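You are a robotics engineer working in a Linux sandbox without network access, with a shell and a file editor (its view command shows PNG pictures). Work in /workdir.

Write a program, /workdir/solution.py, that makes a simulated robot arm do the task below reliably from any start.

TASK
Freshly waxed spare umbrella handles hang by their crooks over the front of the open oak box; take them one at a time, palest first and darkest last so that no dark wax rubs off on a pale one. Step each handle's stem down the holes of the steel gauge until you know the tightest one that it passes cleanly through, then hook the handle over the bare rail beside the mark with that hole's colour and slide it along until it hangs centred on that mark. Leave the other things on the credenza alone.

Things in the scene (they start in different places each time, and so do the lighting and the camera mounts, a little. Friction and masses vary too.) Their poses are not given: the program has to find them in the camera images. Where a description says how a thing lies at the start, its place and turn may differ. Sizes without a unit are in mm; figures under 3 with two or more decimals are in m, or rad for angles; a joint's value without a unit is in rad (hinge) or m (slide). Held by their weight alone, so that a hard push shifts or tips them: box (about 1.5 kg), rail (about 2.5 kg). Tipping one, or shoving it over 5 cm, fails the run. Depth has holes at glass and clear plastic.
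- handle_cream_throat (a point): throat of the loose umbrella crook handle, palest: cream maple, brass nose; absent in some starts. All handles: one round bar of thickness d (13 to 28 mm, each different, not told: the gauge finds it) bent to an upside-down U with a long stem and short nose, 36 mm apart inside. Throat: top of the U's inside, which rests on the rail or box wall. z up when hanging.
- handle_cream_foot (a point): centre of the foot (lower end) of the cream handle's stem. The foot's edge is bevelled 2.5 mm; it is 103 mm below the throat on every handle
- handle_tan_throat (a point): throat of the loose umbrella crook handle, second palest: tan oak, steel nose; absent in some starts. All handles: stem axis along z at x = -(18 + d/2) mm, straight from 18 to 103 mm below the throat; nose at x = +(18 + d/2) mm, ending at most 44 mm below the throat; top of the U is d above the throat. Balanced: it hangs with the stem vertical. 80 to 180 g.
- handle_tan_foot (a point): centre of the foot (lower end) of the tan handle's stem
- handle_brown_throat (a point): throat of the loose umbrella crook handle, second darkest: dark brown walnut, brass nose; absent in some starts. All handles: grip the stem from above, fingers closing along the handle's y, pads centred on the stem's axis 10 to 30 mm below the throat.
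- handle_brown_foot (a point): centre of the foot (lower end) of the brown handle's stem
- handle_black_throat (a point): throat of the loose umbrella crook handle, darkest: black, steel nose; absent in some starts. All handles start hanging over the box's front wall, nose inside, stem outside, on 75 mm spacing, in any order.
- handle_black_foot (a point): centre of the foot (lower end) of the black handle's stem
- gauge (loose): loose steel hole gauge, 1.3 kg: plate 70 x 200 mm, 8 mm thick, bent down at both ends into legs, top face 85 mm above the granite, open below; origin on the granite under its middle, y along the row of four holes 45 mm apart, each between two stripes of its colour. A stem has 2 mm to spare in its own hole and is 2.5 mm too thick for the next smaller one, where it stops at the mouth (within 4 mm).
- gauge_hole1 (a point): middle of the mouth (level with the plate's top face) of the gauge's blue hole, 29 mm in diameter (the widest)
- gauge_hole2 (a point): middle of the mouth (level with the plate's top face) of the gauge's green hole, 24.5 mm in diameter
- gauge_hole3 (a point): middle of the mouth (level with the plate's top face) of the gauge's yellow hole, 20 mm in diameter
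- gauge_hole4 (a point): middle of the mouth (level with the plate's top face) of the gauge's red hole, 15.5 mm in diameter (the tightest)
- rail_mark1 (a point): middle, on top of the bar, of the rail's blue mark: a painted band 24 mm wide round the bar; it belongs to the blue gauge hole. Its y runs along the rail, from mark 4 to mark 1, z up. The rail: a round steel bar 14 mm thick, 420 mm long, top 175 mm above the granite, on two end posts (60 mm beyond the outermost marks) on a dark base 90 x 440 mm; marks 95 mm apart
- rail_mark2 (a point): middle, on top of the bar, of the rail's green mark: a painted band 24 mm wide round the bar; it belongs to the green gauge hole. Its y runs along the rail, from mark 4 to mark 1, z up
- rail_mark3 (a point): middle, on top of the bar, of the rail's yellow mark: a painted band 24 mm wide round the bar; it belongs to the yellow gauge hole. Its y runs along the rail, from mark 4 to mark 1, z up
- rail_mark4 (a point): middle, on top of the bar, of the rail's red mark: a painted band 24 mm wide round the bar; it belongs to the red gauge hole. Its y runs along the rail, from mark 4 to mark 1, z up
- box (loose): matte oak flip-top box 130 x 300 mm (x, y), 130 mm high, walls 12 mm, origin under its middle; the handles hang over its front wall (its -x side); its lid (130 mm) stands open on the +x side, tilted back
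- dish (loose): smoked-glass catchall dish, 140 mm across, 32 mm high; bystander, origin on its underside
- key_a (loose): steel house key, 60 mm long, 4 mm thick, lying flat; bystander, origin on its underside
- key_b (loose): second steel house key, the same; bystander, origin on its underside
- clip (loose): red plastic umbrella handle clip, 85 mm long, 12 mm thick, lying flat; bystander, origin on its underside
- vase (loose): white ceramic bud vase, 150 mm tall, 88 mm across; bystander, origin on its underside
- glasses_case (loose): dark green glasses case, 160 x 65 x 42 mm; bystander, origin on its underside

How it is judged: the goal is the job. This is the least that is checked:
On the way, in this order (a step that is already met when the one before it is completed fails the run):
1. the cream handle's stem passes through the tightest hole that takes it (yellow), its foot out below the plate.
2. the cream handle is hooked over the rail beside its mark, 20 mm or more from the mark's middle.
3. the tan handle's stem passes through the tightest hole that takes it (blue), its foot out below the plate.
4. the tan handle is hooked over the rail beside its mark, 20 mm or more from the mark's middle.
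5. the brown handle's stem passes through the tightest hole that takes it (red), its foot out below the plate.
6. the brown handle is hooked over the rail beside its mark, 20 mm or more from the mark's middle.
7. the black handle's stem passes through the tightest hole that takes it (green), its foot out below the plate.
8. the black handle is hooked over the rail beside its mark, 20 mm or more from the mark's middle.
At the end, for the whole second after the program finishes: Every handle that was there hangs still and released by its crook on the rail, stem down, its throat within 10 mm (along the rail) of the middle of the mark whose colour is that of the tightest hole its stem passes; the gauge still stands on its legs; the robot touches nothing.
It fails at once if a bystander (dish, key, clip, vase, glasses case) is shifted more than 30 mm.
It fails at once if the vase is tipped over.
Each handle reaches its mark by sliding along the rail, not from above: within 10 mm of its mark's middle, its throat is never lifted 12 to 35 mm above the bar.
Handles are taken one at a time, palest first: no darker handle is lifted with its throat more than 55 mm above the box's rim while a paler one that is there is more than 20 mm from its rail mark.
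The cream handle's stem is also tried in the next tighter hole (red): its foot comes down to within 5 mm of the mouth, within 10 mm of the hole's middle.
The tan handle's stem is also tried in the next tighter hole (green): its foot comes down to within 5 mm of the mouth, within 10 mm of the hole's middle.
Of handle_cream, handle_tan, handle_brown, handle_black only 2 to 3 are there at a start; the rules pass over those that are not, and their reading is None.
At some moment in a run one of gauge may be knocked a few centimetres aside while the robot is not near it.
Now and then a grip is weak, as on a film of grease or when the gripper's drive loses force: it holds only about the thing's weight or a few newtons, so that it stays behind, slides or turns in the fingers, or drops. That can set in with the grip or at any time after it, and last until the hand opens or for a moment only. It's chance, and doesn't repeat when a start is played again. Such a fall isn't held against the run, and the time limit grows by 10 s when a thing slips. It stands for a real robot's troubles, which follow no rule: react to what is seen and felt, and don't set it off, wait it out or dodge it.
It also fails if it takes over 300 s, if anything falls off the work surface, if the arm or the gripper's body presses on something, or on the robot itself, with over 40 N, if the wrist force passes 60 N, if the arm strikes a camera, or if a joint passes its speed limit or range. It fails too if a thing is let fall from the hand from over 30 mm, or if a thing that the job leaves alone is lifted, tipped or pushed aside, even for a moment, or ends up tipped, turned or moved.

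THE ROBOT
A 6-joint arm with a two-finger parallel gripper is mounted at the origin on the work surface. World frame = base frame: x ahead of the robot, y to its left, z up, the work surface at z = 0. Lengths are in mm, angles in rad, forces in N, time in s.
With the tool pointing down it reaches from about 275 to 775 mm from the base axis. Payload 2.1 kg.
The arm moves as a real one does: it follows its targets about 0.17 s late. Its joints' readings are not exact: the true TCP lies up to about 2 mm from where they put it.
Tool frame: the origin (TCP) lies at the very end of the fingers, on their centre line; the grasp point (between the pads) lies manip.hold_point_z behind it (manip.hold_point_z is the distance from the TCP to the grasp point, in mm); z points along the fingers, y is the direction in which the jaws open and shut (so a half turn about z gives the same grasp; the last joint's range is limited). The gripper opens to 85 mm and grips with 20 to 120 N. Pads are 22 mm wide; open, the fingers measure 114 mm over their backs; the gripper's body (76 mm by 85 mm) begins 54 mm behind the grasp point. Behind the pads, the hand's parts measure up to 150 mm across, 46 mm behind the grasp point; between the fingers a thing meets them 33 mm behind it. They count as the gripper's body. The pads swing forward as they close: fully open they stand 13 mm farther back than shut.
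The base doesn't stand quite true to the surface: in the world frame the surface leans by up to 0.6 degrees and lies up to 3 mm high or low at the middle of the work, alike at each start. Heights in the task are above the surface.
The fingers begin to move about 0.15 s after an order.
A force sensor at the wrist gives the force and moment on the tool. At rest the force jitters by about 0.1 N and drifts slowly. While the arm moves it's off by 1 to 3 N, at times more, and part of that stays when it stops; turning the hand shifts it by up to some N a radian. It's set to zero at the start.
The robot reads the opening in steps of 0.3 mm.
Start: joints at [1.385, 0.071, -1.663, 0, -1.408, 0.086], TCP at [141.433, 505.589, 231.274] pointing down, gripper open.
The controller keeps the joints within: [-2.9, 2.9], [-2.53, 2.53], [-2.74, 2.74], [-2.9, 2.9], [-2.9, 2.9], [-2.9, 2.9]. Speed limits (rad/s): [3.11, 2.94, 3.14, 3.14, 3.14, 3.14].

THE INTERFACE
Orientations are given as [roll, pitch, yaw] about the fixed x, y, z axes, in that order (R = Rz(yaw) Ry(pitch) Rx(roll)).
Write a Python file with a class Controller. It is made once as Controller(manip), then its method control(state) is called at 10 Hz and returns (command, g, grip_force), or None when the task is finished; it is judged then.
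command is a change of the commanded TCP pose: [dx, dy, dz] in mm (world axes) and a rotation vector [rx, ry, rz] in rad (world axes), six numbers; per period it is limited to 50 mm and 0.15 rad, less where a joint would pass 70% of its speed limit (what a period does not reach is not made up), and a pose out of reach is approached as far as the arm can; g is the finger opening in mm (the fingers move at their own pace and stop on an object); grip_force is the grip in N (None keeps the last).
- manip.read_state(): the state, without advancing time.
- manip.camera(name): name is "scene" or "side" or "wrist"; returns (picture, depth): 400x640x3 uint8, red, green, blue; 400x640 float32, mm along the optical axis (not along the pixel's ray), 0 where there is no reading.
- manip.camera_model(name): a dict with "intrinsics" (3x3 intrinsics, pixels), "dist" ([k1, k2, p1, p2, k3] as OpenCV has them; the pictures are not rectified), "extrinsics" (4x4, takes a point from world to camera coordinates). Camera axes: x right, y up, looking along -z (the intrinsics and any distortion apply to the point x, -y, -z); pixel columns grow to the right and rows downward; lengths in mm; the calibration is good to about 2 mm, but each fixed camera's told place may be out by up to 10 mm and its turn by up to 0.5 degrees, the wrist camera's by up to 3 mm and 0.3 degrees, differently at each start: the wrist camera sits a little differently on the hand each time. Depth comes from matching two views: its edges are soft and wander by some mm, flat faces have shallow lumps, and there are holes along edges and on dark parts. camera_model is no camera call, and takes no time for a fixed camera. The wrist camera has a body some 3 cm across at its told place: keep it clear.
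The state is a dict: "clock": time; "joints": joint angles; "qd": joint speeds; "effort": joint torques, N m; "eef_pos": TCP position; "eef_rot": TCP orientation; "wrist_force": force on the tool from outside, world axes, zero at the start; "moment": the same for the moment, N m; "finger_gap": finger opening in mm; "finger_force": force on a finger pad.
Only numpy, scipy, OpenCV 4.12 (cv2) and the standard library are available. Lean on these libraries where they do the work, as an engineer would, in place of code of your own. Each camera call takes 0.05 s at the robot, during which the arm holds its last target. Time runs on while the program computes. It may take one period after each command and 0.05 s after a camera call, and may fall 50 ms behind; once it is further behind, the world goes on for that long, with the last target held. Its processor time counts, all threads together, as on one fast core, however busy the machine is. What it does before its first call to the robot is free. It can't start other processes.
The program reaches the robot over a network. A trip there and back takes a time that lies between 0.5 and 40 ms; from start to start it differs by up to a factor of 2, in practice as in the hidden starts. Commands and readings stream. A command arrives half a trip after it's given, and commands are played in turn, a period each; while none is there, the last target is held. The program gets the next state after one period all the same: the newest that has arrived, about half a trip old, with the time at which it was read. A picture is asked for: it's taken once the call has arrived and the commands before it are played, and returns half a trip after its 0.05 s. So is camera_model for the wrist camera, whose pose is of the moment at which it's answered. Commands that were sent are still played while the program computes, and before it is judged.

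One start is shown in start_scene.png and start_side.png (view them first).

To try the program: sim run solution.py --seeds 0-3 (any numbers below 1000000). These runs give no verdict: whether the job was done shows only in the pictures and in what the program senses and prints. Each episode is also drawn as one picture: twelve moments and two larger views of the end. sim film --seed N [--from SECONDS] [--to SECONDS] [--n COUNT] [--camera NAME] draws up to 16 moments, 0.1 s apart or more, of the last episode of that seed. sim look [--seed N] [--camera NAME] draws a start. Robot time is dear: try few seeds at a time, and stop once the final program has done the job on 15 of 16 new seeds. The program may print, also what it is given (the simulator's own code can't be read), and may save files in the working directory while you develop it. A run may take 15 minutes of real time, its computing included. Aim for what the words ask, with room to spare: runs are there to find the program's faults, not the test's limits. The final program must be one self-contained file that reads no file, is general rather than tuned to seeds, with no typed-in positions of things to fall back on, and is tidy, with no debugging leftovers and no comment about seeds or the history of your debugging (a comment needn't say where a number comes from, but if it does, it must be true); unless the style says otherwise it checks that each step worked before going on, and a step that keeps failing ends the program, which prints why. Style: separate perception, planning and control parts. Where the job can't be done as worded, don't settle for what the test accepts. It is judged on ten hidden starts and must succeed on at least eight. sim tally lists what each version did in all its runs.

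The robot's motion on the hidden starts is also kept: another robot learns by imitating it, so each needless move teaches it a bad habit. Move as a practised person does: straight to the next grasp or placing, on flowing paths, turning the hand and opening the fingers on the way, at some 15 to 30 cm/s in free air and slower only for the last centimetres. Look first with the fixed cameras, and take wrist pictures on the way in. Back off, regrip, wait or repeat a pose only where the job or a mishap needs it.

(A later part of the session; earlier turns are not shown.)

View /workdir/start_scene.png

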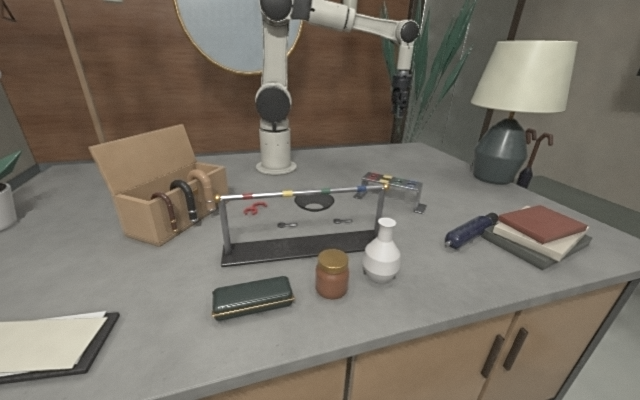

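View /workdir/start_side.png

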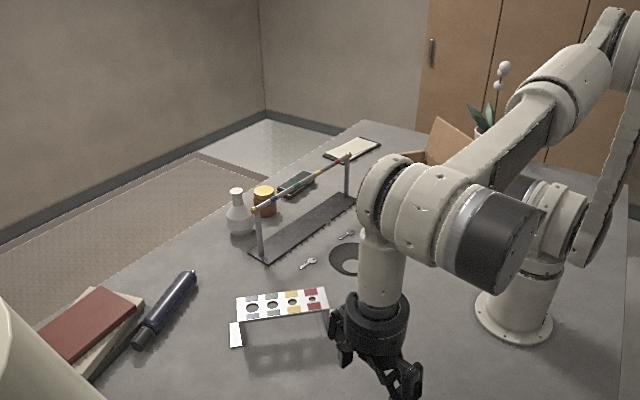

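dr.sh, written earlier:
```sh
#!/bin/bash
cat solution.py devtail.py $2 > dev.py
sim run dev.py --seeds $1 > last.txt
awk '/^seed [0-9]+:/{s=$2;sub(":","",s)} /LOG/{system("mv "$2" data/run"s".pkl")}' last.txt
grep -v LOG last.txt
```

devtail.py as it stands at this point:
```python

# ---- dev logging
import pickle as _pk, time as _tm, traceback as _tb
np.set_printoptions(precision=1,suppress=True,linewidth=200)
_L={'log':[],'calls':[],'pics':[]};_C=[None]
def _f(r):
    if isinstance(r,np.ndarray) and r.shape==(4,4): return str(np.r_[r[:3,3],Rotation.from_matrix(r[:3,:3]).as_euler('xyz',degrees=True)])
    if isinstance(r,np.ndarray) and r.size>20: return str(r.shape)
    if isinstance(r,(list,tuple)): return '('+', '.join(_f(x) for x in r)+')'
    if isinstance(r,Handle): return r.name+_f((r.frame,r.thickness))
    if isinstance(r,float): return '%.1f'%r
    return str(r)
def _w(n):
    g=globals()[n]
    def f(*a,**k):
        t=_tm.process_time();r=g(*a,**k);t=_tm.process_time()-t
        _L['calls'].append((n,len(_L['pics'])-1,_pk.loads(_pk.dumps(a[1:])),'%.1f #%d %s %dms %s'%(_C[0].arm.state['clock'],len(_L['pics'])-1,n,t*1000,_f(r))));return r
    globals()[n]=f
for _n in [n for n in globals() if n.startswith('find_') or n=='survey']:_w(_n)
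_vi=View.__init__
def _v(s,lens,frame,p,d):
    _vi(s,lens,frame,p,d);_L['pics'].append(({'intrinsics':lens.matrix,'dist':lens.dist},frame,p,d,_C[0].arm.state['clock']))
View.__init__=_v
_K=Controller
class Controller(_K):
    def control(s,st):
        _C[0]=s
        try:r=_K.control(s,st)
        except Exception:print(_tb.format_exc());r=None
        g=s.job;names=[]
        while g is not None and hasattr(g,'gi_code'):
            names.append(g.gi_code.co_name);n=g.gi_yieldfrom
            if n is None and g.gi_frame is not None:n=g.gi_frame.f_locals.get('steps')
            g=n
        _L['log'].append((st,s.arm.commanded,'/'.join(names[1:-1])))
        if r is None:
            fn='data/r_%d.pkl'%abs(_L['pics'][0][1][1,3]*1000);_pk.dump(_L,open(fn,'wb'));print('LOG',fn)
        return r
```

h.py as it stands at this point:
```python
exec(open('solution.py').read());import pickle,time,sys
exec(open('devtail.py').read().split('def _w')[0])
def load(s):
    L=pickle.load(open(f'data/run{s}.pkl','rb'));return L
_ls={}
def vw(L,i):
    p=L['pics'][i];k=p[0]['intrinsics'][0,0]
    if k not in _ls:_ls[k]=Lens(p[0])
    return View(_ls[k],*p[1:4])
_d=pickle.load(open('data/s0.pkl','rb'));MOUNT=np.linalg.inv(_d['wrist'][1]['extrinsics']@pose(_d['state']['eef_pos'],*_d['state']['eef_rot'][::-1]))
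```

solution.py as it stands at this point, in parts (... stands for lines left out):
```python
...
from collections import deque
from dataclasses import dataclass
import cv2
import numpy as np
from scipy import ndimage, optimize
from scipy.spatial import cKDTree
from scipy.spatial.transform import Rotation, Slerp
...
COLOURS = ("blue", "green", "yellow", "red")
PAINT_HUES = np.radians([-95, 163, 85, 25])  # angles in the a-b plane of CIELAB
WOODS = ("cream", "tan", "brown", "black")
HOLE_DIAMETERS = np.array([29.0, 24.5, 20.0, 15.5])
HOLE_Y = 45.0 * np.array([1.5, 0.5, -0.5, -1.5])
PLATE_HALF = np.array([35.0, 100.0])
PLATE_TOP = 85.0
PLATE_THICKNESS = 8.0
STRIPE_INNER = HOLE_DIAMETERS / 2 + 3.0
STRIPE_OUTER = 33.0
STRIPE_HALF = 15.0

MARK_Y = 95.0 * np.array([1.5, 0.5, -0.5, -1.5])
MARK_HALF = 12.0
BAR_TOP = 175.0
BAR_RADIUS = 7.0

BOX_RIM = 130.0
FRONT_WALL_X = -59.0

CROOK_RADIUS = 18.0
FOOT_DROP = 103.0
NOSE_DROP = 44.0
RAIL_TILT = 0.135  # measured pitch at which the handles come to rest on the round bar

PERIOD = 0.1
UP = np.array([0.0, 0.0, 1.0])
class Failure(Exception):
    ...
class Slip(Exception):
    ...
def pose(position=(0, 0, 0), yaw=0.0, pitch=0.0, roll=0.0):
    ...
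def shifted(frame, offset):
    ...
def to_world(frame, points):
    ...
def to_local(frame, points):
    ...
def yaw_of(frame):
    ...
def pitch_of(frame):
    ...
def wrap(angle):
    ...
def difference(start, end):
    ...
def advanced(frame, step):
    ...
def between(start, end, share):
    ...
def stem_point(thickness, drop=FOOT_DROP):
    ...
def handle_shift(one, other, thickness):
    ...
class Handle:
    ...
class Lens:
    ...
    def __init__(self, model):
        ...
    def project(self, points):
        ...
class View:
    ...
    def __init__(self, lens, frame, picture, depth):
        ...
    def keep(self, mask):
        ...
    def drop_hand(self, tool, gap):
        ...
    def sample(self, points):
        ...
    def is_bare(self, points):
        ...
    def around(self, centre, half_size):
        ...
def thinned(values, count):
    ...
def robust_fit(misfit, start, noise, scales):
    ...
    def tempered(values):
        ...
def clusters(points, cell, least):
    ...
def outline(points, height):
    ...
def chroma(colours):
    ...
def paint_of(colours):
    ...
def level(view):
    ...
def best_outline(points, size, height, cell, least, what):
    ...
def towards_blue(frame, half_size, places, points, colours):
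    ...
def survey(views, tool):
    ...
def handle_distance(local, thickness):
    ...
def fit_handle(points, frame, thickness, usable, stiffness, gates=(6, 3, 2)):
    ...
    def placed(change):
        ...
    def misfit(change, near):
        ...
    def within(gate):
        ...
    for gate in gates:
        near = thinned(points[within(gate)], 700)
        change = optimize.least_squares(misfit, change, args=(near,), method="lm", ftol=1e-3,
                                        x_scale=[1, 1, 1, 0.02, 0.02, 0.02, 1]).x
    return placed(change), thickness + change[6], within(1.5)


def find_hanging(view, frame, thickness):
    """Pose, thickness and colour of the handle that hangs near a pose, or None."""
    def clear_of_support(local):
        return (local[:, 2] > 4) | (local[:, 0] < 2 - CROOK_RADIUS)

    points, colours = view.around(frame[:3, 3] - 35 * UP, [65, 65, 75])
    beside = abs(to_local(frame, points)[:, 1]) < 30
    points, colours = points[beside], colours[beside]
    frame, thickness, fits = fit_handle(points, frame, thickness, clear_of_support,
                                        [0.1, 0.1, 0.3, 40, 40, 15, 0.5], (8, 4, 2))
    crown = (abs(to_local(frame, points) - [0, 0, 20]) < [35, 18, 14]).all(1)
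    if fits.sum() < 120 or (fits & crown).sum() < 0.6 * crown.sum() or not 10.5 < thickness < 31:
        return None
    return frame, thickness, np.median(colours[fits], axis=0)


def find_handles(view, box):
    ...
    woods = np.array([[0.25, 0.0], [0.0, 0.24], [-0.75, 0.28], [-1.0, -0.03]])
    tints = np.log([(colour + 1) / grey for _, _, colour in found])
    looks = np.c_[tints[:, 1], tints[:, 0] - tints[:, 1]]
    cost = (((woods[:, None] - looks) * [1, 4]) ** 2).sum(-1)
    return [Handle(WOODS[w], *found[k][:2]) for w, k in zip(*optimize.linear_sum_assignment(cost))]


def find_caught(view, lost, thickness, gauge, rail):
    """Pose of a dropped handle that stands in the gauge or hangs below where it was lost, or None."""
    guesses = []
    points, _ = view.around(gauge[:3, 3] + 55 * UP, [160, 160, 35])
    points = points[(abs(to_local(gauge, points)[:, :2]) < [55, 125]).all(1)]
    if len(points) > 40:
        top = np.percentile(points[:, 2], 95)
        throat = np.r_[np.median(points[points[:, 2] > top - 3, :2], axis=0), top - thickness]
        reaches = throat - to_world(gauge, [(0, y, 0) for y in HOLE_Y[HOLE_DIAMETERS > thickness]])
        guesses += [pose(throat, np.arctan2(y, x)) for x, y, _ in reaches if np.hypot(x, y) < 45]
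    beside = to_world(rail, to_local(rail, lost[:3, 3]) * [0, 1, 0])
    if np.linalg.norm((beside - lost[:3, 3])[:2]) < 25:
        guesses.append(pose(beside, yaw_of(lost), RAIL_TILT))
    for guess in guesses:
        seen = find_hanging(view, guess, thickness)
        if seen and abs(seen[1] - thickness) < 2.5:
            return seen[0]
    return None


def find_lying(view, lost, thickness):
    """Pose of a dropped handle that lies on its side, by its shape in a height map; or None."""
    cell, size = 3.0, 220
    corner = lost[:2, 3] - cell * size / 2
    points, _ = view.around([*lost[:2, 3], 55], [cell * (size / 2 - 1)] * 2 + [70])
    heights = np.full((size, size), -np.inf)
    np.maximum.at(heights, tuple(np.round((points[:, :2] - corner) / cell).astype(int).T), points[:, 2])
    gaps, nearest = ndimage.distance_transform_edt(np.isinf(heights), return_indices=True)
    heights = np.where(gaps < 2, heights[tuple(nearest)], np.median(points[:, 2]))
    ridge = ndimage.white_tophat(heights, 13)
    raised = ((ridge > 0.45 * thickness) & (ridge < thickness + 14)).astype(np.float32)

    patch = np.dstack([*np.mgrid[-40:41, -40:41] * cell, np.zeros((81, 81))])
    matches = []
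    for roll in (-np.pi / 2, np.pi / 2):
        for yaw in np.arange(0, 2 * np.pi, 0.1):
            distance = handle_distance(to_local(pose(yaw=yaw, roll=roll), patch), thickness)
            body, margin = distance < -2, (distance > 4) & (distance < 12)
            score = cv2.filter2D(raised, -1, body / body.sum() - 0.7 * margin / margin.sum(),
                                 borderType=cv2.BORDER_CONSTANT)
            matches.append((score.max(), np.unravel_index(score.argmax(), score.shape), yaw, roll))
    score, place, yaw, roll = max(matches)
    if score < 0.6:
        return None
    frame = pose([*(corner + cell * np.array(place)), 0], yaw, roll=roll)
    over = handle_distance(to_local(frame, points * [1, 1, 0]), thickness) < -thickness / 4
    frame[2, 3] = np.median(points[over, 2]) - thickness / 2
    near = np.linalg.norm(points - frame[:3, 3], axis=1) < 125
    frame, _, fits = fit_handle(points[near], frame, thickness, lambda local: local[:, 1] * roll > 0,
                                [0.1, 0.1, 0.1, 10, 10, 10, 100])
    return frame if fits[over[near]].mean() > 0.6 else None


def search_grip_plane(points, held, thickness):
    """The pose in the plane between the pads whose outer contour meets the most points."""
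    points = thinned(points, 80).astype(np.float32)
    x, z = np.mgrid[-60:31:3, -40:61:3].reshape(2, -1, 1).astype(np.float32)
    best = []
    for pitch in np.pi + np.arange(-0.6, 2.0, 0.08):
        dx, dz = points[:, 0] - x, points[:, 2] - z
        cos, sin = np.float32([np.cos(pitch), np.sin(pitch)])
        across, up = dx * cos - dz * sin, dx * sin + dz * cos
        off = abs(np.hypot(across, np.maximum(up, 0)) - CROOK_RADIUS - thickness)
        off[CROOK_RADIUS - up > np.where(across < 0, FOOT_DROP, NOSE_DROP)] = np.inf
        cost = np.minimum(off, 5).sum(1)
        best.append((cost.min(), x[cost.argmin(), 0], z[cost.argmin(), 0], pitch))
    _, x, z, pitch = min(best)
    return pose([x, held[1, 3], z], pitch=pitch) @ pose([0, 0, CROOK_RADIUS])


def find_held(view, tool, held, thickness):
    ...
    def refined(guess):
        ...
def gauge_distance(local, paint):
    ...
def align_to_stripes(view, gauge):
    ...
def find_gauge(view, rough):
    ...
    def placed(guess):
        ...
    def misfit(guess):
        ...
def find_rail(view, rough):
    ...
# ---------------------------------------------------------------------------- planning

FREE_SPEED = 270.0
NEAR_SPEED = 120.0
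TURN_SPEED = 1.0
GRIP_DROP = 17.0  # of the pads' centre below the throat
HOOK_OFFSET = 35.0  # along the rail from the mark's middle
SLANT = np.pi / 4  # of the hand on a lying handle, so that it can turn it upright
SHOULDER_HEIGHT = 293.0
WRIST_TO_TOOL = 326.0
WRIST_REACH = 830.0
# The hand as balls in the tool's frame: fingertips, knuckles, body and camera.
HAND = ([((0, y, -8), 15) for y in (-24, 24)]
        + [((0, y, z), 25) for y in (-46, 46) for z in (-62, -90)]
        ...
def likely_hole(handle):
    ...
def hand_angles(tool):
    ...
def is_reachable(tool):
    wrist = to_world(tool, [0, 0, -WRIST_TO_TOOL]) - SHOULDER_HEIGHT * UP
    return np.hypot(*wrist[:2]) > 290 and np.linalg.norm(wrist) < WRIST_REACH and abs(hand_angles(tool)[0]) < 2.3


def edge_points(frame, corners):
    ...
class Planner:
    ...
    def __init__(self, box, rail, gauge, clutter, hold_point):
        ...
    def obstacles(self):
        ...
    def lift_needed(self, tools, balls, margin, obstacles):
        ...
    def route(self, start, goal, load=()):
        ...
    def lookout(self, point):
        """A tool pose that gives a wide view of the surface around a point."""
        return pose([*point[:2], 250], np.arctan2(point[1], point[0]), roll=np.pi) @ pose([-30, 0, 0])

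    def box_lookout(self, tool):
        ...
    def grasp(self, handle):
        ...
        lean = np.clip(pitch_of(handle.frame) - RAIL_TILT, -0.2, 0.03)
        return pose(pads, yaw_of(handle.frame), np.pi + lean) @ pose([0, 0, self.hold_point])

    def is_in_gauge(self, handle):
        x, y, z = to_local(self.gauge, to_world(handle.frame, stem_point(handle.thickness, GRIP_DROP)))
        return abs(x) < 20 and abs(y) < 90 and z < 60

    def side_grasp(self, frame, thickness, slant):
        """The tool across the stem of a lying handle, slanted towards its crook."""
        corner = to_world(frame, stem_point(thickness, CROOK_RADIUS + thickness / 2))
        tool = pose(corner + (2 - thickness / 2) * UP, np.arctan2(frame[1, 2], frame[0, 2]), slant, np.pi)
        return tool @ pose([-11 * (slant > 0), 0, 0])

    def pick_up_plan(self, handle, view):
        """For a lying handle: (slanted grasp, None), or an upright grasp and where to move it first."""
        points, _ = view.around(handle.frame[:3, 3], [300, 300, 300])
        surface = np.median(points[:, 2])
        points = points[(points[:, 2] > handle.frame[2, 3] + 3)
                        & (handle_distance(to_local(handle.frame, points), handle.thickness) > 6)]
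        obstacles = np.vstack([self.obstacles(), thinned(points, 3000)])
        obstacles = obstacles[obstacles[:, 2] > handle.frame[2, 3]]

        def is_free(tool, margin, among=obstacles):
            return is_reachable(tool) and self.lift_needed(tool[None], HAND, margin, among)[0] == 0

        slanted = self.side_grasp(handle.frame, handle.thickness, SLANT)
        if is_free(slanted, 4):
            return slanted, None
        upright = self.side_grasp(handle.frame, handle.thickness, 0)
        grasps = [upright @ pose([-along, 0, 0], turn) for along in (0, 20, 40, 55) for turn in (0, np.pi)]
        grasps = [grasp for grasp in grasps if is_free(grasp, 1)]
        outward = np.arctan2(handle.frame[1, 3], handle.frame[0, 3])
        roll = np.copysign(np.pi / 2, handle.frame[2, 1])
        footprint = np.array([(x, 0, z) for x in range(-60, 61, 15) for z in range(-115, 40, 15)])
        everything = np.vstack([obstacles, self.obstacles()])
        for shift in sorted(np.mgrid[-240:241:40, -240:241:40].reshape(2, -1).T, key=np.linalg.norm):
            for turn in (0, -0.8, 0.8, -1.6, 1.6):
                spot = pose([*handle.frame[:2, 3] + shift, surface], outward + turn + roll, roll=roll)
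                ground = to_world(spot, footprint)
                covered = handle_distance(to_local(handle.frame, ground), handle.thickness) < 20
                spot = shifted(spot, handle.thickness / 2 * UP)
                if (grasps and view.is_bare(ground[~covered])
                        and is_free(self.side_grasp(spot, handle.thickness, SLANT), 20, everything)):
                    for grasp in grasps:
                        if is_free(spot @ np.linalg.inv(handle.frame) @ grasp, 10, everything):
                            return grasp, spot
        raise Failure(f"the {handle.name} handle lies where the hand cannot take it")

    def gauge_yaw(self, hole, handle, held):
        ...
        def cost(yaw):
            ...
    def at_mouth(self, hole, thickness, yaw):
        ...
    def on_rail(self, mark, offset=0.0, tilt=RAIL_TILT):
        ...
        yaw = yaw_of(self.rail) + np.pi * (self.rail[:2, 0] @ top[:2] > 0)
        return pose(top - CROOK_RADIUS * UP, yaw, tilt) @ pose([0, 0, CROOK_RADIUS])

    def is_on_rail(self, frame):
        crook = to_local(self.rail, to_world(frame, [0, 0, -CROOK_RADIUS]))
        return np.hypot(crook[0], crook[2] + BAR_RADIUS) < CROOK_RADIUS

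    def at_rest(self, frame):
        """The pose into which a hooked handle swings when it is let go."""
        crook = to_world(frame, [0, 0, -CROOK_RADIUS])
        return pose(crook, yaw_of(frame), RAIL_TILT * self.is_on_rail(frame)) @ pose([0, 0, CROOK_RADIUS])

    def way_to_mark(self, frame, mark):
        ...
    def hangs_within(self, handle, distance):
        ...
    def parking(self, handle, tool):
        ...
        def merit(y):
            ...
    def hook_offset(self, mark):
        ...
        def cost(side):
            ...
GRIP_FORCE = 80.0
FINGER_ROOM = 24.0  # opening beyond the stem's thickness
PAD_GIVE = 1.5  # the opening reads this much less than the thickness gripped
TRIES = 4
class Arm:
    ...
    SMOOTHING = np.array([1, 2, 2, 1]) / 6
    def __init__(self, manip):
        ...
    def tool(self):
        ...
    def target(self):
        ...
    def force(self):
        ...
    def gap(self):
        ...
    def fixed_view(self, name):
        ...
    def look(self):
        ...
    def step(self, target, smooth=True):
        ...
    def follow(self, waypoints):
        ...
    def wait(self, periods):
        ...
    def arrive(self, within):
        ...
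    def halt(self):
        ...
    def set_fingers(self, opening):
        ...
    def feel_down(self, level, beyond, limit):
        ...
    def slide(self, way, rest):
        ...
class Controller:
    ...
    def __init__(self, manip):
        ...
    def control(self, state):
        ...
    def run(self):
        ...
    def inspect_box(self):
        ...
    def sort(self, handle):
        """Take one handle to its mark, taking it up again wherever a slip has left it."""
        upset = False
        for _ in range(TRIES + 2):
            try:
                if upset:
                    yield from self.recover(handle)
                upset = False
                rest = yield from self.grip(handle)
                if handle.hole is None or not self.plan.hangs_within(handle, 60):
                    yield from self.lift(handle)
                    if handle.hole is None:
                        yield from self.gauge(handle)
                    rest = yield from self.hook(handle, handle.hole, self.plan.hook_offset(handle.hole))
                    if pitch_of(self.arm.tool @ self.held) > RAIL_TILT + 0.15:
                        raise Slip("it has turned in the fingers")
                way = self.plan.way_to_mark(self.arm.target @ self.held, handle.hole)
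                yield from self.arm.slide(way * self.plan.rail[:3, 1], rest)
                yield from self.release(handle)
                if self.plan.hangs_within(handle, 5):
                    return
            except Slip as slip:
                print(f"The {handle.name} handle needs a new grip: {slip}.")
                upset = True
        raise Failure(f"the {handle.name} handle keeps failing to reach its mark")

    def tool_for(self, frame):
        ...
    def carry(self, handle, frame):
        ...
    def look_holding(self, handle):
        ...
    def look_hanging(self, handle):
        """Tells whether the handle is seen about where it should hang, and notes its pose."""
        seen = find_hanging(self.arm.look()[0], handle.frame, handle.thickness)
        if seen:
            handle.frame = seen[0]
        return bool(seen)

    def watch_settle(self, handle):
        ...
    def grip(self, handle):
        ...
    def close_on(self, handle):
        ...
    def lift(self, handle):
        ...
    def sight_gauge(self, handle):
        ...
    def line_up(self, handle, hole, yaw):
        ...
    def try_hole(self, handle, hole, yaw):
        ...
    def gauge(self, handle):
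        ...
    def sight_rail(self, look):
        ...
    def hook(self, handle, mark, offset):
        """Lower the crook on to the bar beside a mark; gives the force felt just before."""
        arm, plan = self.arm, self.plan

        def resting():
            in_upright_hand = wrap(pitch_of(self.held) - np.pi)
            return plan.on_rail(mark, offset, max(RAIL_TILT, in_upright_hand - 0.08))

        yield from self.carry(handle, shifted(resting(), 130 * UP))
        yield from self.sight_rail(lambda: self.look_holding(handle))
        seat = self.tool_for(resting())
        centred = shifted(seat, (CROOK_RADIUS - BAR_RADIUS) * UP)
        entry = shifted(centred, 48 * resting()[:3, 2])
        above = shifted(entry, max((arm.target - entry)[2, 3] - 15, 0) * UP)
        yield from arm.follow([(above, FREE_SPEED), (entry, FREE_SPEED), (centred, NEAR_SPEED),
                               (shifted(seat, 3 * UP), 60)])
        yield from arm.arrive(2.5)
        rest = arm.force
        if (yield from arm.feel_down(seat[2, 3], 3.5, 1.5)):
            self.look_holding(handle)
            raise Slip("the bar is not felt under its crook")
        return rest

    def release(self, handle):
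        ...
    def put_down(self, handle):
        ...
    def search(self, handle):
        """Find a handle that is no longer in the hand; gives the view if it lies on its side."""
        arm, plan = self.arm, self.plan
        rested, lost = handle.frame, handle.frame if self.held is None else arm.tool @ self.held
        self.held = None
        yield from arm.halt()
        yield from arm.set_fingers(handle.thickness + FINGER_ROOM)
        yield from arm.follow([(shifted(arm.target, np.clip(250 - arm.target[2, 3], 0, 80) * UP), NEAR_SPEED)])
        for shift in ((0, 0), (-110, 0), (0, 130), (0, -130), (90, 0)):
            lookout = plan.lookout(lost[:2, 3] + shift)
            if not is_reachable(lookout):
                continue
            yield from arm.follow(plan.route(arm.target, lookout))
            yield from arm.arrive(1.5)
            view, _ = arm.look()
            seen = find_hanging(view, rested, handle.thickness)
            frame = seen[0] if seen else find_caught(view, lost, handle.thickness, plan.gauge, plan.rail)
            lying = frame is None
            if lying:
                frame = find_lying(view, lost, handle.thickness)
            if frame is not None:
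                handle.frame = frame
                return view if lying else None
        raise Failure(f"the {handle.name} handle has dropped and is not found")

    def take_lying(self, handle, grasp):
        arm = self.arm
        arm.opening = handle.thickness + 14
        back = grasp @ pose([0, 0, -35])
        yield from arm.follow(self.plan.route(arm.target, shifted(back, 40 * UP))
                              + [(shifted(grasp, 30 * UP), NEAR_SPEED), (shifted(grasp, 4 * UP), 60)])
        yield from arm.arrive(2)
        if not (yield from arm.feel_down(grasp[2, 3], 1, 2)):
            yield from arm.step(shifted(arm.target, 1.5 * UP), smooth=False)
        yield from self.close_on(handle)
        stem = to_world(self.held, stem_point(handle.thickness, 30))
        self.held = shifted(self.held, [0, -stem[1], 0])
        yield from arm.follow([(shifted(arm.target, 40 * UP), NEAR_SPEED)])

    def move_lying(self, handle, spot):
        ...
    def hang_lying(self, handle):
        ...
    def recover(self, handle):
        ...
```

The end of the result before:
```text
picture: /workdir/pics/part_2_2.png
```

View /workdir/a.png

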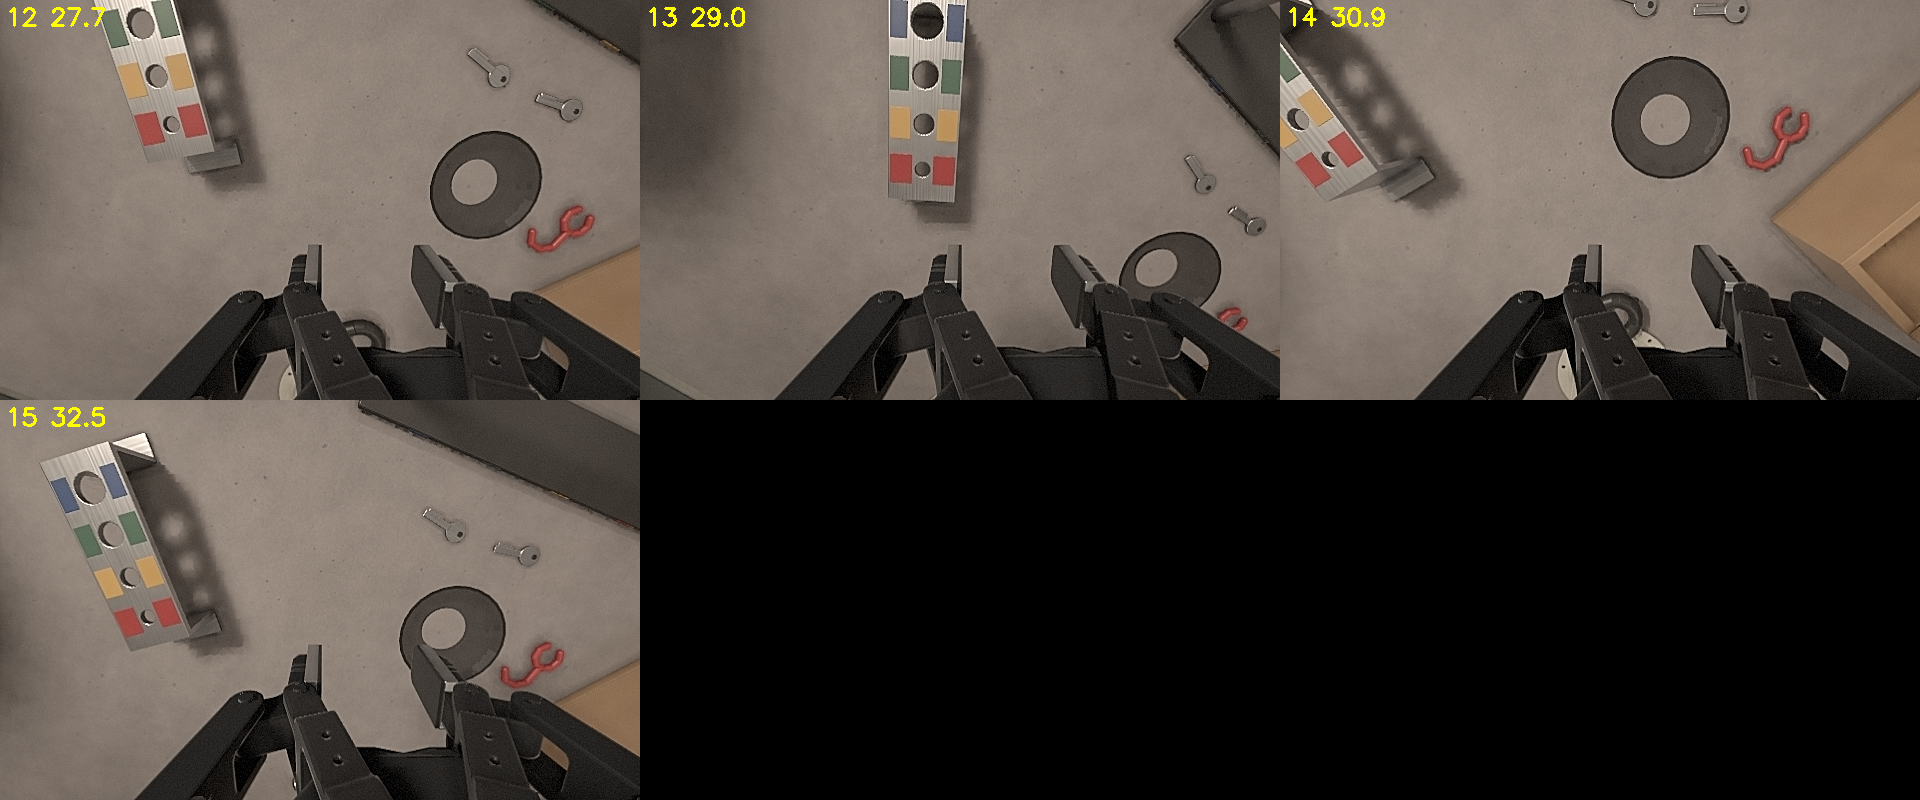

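```bash
cd /workdir; cat edh.py - > ed4.py <<'E'
rep('''def find_hanging(view, frame, thickness):
    """Pose, thickness and colour of the handle that hangs near a pose, or None."""''','''def find_hanging(view, frame, thickness, floor=0.0):
    """Pose, thickness and colour of the handle near a pose, from its part above a floor; or None."""''')
rep("    beside = abs(to_local(frame, points)[:, 1]) < 30\n","    beside = (abs(to_local(frame, points)[:, 1]) < 30) & (points[:, 2] > floor)\n")
rep("pose(throat, np.arctan2(y, x))","pose(throat, np.arctan2(y, x), 0.15)")
rep("find_hanging(view, guess, thickness)","find_hanging(view, guess, thickness, gauge[2, 3] + 4)")
rep("        seen = find_hanging(self.arm.look()[0], handle.frame, handle.thickness)\n","""        floor = self.plan.gauge[2, 3] + 4 if self.plan.is_in_gauge(handle) else 0.0
        seen = find_hanging(self.arm.look()[0], handle.frame, handle.thickness, floor)
""")
rep("(ridge < thickness + 14)","(ridge < thickness + 45)")
cut("    score, place, yaw, roll = max(matches)","def search_grip_plane",'''    for _, place, yaw, roll in sorted((match for match in matches if match[0] > 0.5), reverse=True)[:6]:
        frame = pose([*(corner + cell * np.array(place)), 0], yaw, roll=roll)
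        near = points[np.linalg.norm((points - frame[:3, 3])[:, :2], axis=1) < 125]
        over = handle_distance(to_local(frame, near * [1, 1, 0]), thickness) < -thickness / 4
        x, y, z = (near[over] - frame[:3, 3]).T
        if len(z) < 50:
            continue
        top, _ = robust_fit(lambda c: c[0] + c[1] * x + c[2] * y - z, [np.median(z), 0, 0], 3, [1, 0.02, 0.02])
        frame = advanced(frame, np.array([0, 0, top[0] - thickness / 2, *np.arctan([top[2], -top[1]]), 0]))
        frame, _, fits = fit_handle(near, frame, thickness, lambda local: local[:, 1] * roll > 0,
                                    [0.1, 0.1, 0.1, 10, 10, 10, 100], (8, 5, 3, 2))
        x, _, z = to_local(frame, near[fits]).T
        stem, nose = np.histogram(z[x < 0], 6, (-90, 0))[0], np.sum((x > 0) & (z < 0))
        if fits[over].mean() > 0.6 and min(stem.min(), nose) > 10:
            return frame
    return None


def find_glass(view, height):
    """Points at a given height over the broad holes that glass leaves in the depth picture."""
    holes = cv2.morphologyEx((view.depth == 0).astype(np.uint8), cv2.MORPH_OPEN, np.ones((11, 11)))
    rays = thinned(view.lens.rays[holes > 0], 600) @ view.frame[:3, :3].T
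    return view.frame[:3, 3] + rays * (height - view.frame[2, 3]) / rays[:, 2:]


''')
cut("    def side_grasp","        def is_free",'''    def side_grasp(self, frame, thickness, slant):
        """The tool across the stem of a lying handle, slanted towards its crook."""
        face = np.sign(frame[2, 1])
        corner = stem_point(thickness, CROOK_RADIUS + thickness / 2) - [0, face * (thickness / 2 - 2), 0]
        square = frame @ pose(corner, roll=face * np.pi / 2) @ pose(yaw=face * np.pi / 2)
        return square @ pose(pitch=-slant) @ pose([-PAD_HALF * (slant > 0), 0, 0])

    def pick_up_plan(self, handle, view):
        """For a lying handle: (slanted grasp, None), or a square grasp and where to move it first."""
        points, _ = view.around(handle.frame[:3, 3], [300, 300, 300])
        surface = np.median(points[:, 2])
        lowest = min(handle.frame[2, 3], to_world(handle.frame, stem_point(handle.thickness))[2])
        points = points[(points[:, 2] > lowest + 3)
                        & (handle_distance(to_local(handle.frame, points) * [1, 0, 1], handle.thickness) > 6)]
        obstacles = np.vstack([self.obstacles(), thinned(points, 3000), find_glass(view, surface + DISH_HEIGHT)])
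        obstacles = obstacles[obstacles[:, 2] > lowest]

''')
rep("        if is_free(slanted, 4):","        if abs(handle.frame[2, 1]) > 0.98 and is_free(slanted, 4):")
rep('''        upright = self.side_grasp(handle.frame, handle.thickness, 0)
        grasps = [upright @''','''        square = self.side_grasp(handle.frame, handle.thickness, 0)
        grasps = [square @''')
rep("FRONT_WALL_X = -59.0\n","FRONT_WALL_X = -59.0\nDISH_HEIGHT = 32.0\n")
rep("SLANT = np","PAD_HALF = 11.0\nSLANT = np")
rep('''        """A tool pose that gives a wide view of the surface around a point."""
        return pose([*point[:2], 250], np.arctan2(point[1], point[0]), roll=np.pi) @ pose([-30, 0, 0])''','''        """A tool pose within reach that gives a wide view of the surface around a point."""
        radius = np.clip(np.hypot(*point[:2]) - 30, 295, 720)
        return pose(yaw=np.arctan2(point[1], point[0])) @ pose([radius, 0, 250], roll=np.pi)''')
rep('''((0, 0), (-110, 0), (0, 130), (0, -130), (90, 0)):
            lookout = plan.lookout(lost[:2, 3] + shift)
            if not is_reachable(lookout):
                continue
''','''((-20, 0), (-130, 0), (0, 150), (0, -150), (120, 0)):
            lookout = plan.lookout(to_world(plan.lookout(lost[:3, 3]), [*shift, 0]))
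''')
rep('''    def at_rest''','''    def pad_rise(self, tool):
        """How far a tool pose must rise for the pads to clear the bar; zero in a proper grip."""
        axis = to_world(self.rail, to_local(self.rail, tool[:3, 3]) * [0, 1, 0] - BAR_RADIUS * UP)
        x, _, z = to_local(tool, axis - np.outer(np.arange(60), UP)).T
        return np.argmax(np.hypot(np.maximum(abs(x) - PAD_HALF, 0), np.maximum(z, 0)) > BAR_RADIUS)

    def at_rest''')
rep('''        centred = shifted(seat, (CROOK_RADIUS - BAR_RADIUS) * UP)
''','''        rise = plan.pad_rise(seat)
        centred = shifted(seat, max(CROOK_RADIUS - BAR_RADIUS, rise + 8) * UP)
        seat = shifted(seat, rise * UP)
''')
rep("(shifted(seat, 3 * UP), 60)])","(shifted(seat, (7 if rise else 3) * UP), 60)])")
rep('''                    if pitch_of(self.arm.tool @ self.held) > RAIL_TILT + 0.15:
                        raise Slip("it has turned in the fingers")
''','''                    if pitch_of(self.arm.tool @ self.held) > RAIL_TILT + 0.15:
                        raise Slip("it has turned in the fingers")
                    if to_local(self.plan.rail, (self.arm.tool @ self.held)[:3, 3])[2] > 3.5:
                        raise Slip("the fingers keep it off the bar")
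''')
rep('''        back = grasp @ pose([0, 0, -35])
        yield from arm.follow(self.plan.route(arm.target, shifted(back, 40 * UP))''','''        yield from arm.follow(self.plan.route(arm.target, shifted(grasp, 80 * UP))''')
open('solution.py','w').write(s)
E
python3 ed4.py; sed -i "s/frame,p,d,_C/frame,p,d.astype(np.float16),_C/" devtail.py; sed -i 's/return View(_ls\[k\],\*p\[1:4\])/return View(_ls[k],p[1],p[2],p[3].astype(np.float32))/' h.py
sed -i "s/            fn='data/            _L['pics']=_L['pics'][:46];fn='data/" devtail.py
cat > t6.py <<'E'
exec(open('h.py').read())
for s in sys.argv[1:]:
  L=load(s);plan=Planner(*survey([vw(L,0),vw(L,1)],pose([141,505,231])),18.7)
  for n,i,a,txt in L['calls']:
    if n not in('find_lying','find_caught'):continue
    v=vw(L,i);tool=v.frame@np.linalg.inv(MOUNT);v.drop_hand(tool,42);r=globals()[n](v,*a);print(s,i,n,_f(r))
    if r is not None and n=='find_lying':
        t=time.time()
        try:print(_f(plan.pick_up_plan(Handle('x',r,a[1]),v)),time.time()-t)
        except Failure as e:print(e)
for ro in(1.5708,-1.5708):print(_f(plan.side_grasp(pose([400,0,9],ro,roll=ro),18,SLANT)))
E
python3 t6.py 0 1 2
```

```text
0 5 find_caught None
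0 5 find_lying None
0 6 find_caught None
0 6 find_lying [349.7 -41.2  38.4  70.3  10.  122.8]
the x handle lies where the hand cannot take it
0 7 find_caught None
0 7 find_lying None
0 8 find_caught None
0 8 find_lying [349.9 -38.8  39.1  69.8  10.9 123. ]
the x handle lies where the hand cannot take it
0 9 find_caught None
0 9 find_lying None
1 8 find_caught [ 346.2  271.8  106.5   -1.2    8.6 -130. ]
1 8 find_lying None
1 9 find_caught [ 347.   270.6  106.8    0.9    8.6 -128.4]
2 12 find_caught None
2 12 find_lying None
2 13 find_caught None
2 13 find_lying None
2 14 find_caught None
2 14 find_lying None
2 15 find_caught None
2 15 find_lying None
[365.2 -27.    9.8 180.   45.    0. ]
[365.2  27.    9.8 180.   45.   -0. ]
```

```bash
cd /workdir; cat edh.py - > ed5.py <<'E'
cut("        square = self.side_grasp(handle.frame","        grasps = [grasp for",'''        grasps = [self.side_grasp(handle.frame @ pose([0, 0, -along]), handle.thickness, slant) @ pose(yaw=turn)
                  for along in (0, 20, 40, 55) for slant in (0, 0.4) for turn in (0, np.pi)]
''')
rep("np.hypot(*wrist[:2]) > 290","np.hypot(*wrist[:2]) > 280")
open('solution.py','w').write(s)
E
python3 ed5.py; python3 t6.py 0 | grep -v None
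cat > events.txt <<'E'
{0:[(0,'lift',1,3,999),(1,'gauge/carry',8,2.2,1)],
 1:[(0,'try_hole/feel_down',15,4,4),(1,'gauge/carry',8,1.55,999)],
 2:[(0,'line_up',6,6,4),(1,'gauge/carry',10,1.6,999)],
 5:[(0,'gauge/carry',8,1.7,999),(1,'hook/carry',6,6,4)]}
E
time ./dr.sh 0,1,2,5 inj.py
```

```text
0 6 find_lying [349.7 -41.2  38.4  70.3  10.  122.8]
the x handle lies where the hand cannot take it
0 8 find_lying [349.9 -38.8  39.1  69.8  10.9 123. ]
the x handle lies where the hand cannot take it
[365.2 -27.    9.8 180.   45.    0. ]
[365.2  27.    9.8 180.   45.   -0. ]
seed 0: ran (32.9 s, 0.49 s of it while the program computed)
  peaks (forces smoothed over 0.04 s; joint_speed as a share of its limit): {'wrist_N': 9.04, 'joint_speed': 0.33}
  printed:
    INJECT (0, 'lift', 1, 3, 999) 5.7
    The cream handle needs a new grip: it did not rise with the fingers.
    The cream handle passes the yellow hole.
    The cream handle stops at the red hole.
    The cream handle hangs 1.2 mm from the middle of the yellow mark.
    INJECT (1, 'gauge/carry', 8, 2.2, 1) 28.1
    The brown handle needs a new grip: it left the fingers.
    Stopped: the brown handle lies where the hand cannot take it.
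seed 1: ran (38.45 s, 0.05 s of it while the program computed)
  peaks (forces smoothed over 0.04 s; joint_speed as a share of its limit): {'wrist_N': 14.01, 'joint_speed': 0.35}
  printed:
    INJECT (0, 'try_hole/feel_down', 15, 4, 4) 10.8
    The cream handle needs a new grip: it left the fingers.
    The cream handle passes the yellow hole.
    The cream handle stops at the red hole.
    The cream handle hangs 1.0 mm from the middle of the yellow mark.
    INJECT (1, 'gauge/carry', 8, 1.55, 999) 35.4
    The tan handle needs a new grip: it is not seen in the fingers.
    The tan handle needs a new grip: it is not seen in the fingers.
    The tan handle needs a new grip: it is not seen in the fingers.
    The tan handle needs a new grip: it is not seen in the fingers.
    The tan handle needs a new grip: it is not seen in the fingers.
    The tan handle needs a new grip: it is not seen in the fingers.
    Stopped: the tan handle keeps failing to reach its mark.
seed 2: ran (49.21 s, 0.17 s of it while the program computed)
  peaks (forces smoothed over 0.04 s; joint_speed as a share of its limit): {'wrist_N': 7.06, 'joint_speed': 0.34}
  printed:
    INJECT (0, 'line_up', 6, 6, 4) 9.9
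    The brown handle needs a new grip: it left the fingers.
    The brown handle needs a new grip: it left the fingers.
    The brown handle passes the red hole.
    The brown handle needs a new grip: the fingers keep it off the bar.
    The brown handle hangs 0.4 mm from the middle of the red mark.
    INJECT (1, 'gauge/carry', 10, 1.6, 999) 45.5
    The black handle needs a new grip: it is not seen in the fingers.
    The black handle needs a new grip: it is not seen in the fingers.
    The black handle needs a new grip: it is not seen in the fingers.
    The black handle needs a new grip: it is not seen in the fingers.
    The black handle needs a new grip: it is not seen in the fingers.
    The black handle needs a new grip: it is not seen in the fingers.
    Stopped: the black handle keeps failing to reach its mark.
seed 5: ran (81.87 s, 0.68 s of it while the program computed)
  peaks (forces smoothed over 0.04 s; joint_speed as a share of its limit): {'wrist_N': 35.09, 'joint_speed': 0.37}
  printed:
    INJECT (0, 'gauge/carry', 8, 1.7, 999) 7.1
    The cream handle passes the yellow hole.
    The cream handle stops at the red hole.
    The cream handle hangs 1.3 mm from the middle of the yellow mark.
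    The tan handle passes the blue hole.
    The tan handle stops at the green hole.
    INJECT (1, 'hook/carry', 6, 6, 4) 34.6
    The tan handle needs a new grip: it left the fingers.
    The tan handle hangs 1.0 mm from the middle of the blue mark.
seed 0 drawn, picture: /workdir/pics/film_30_0.png
seed 1 drawn, picture: /workdir/pics/film_30_1.png
seed 2 drawn, picture: /workdir/pics/film_30_2.png
seed 5 drawn, picture: /workdir/pics/film_30_5.png
4 run

real	3m30.598s
user	0m0.058s
sys	0m0.037s
```

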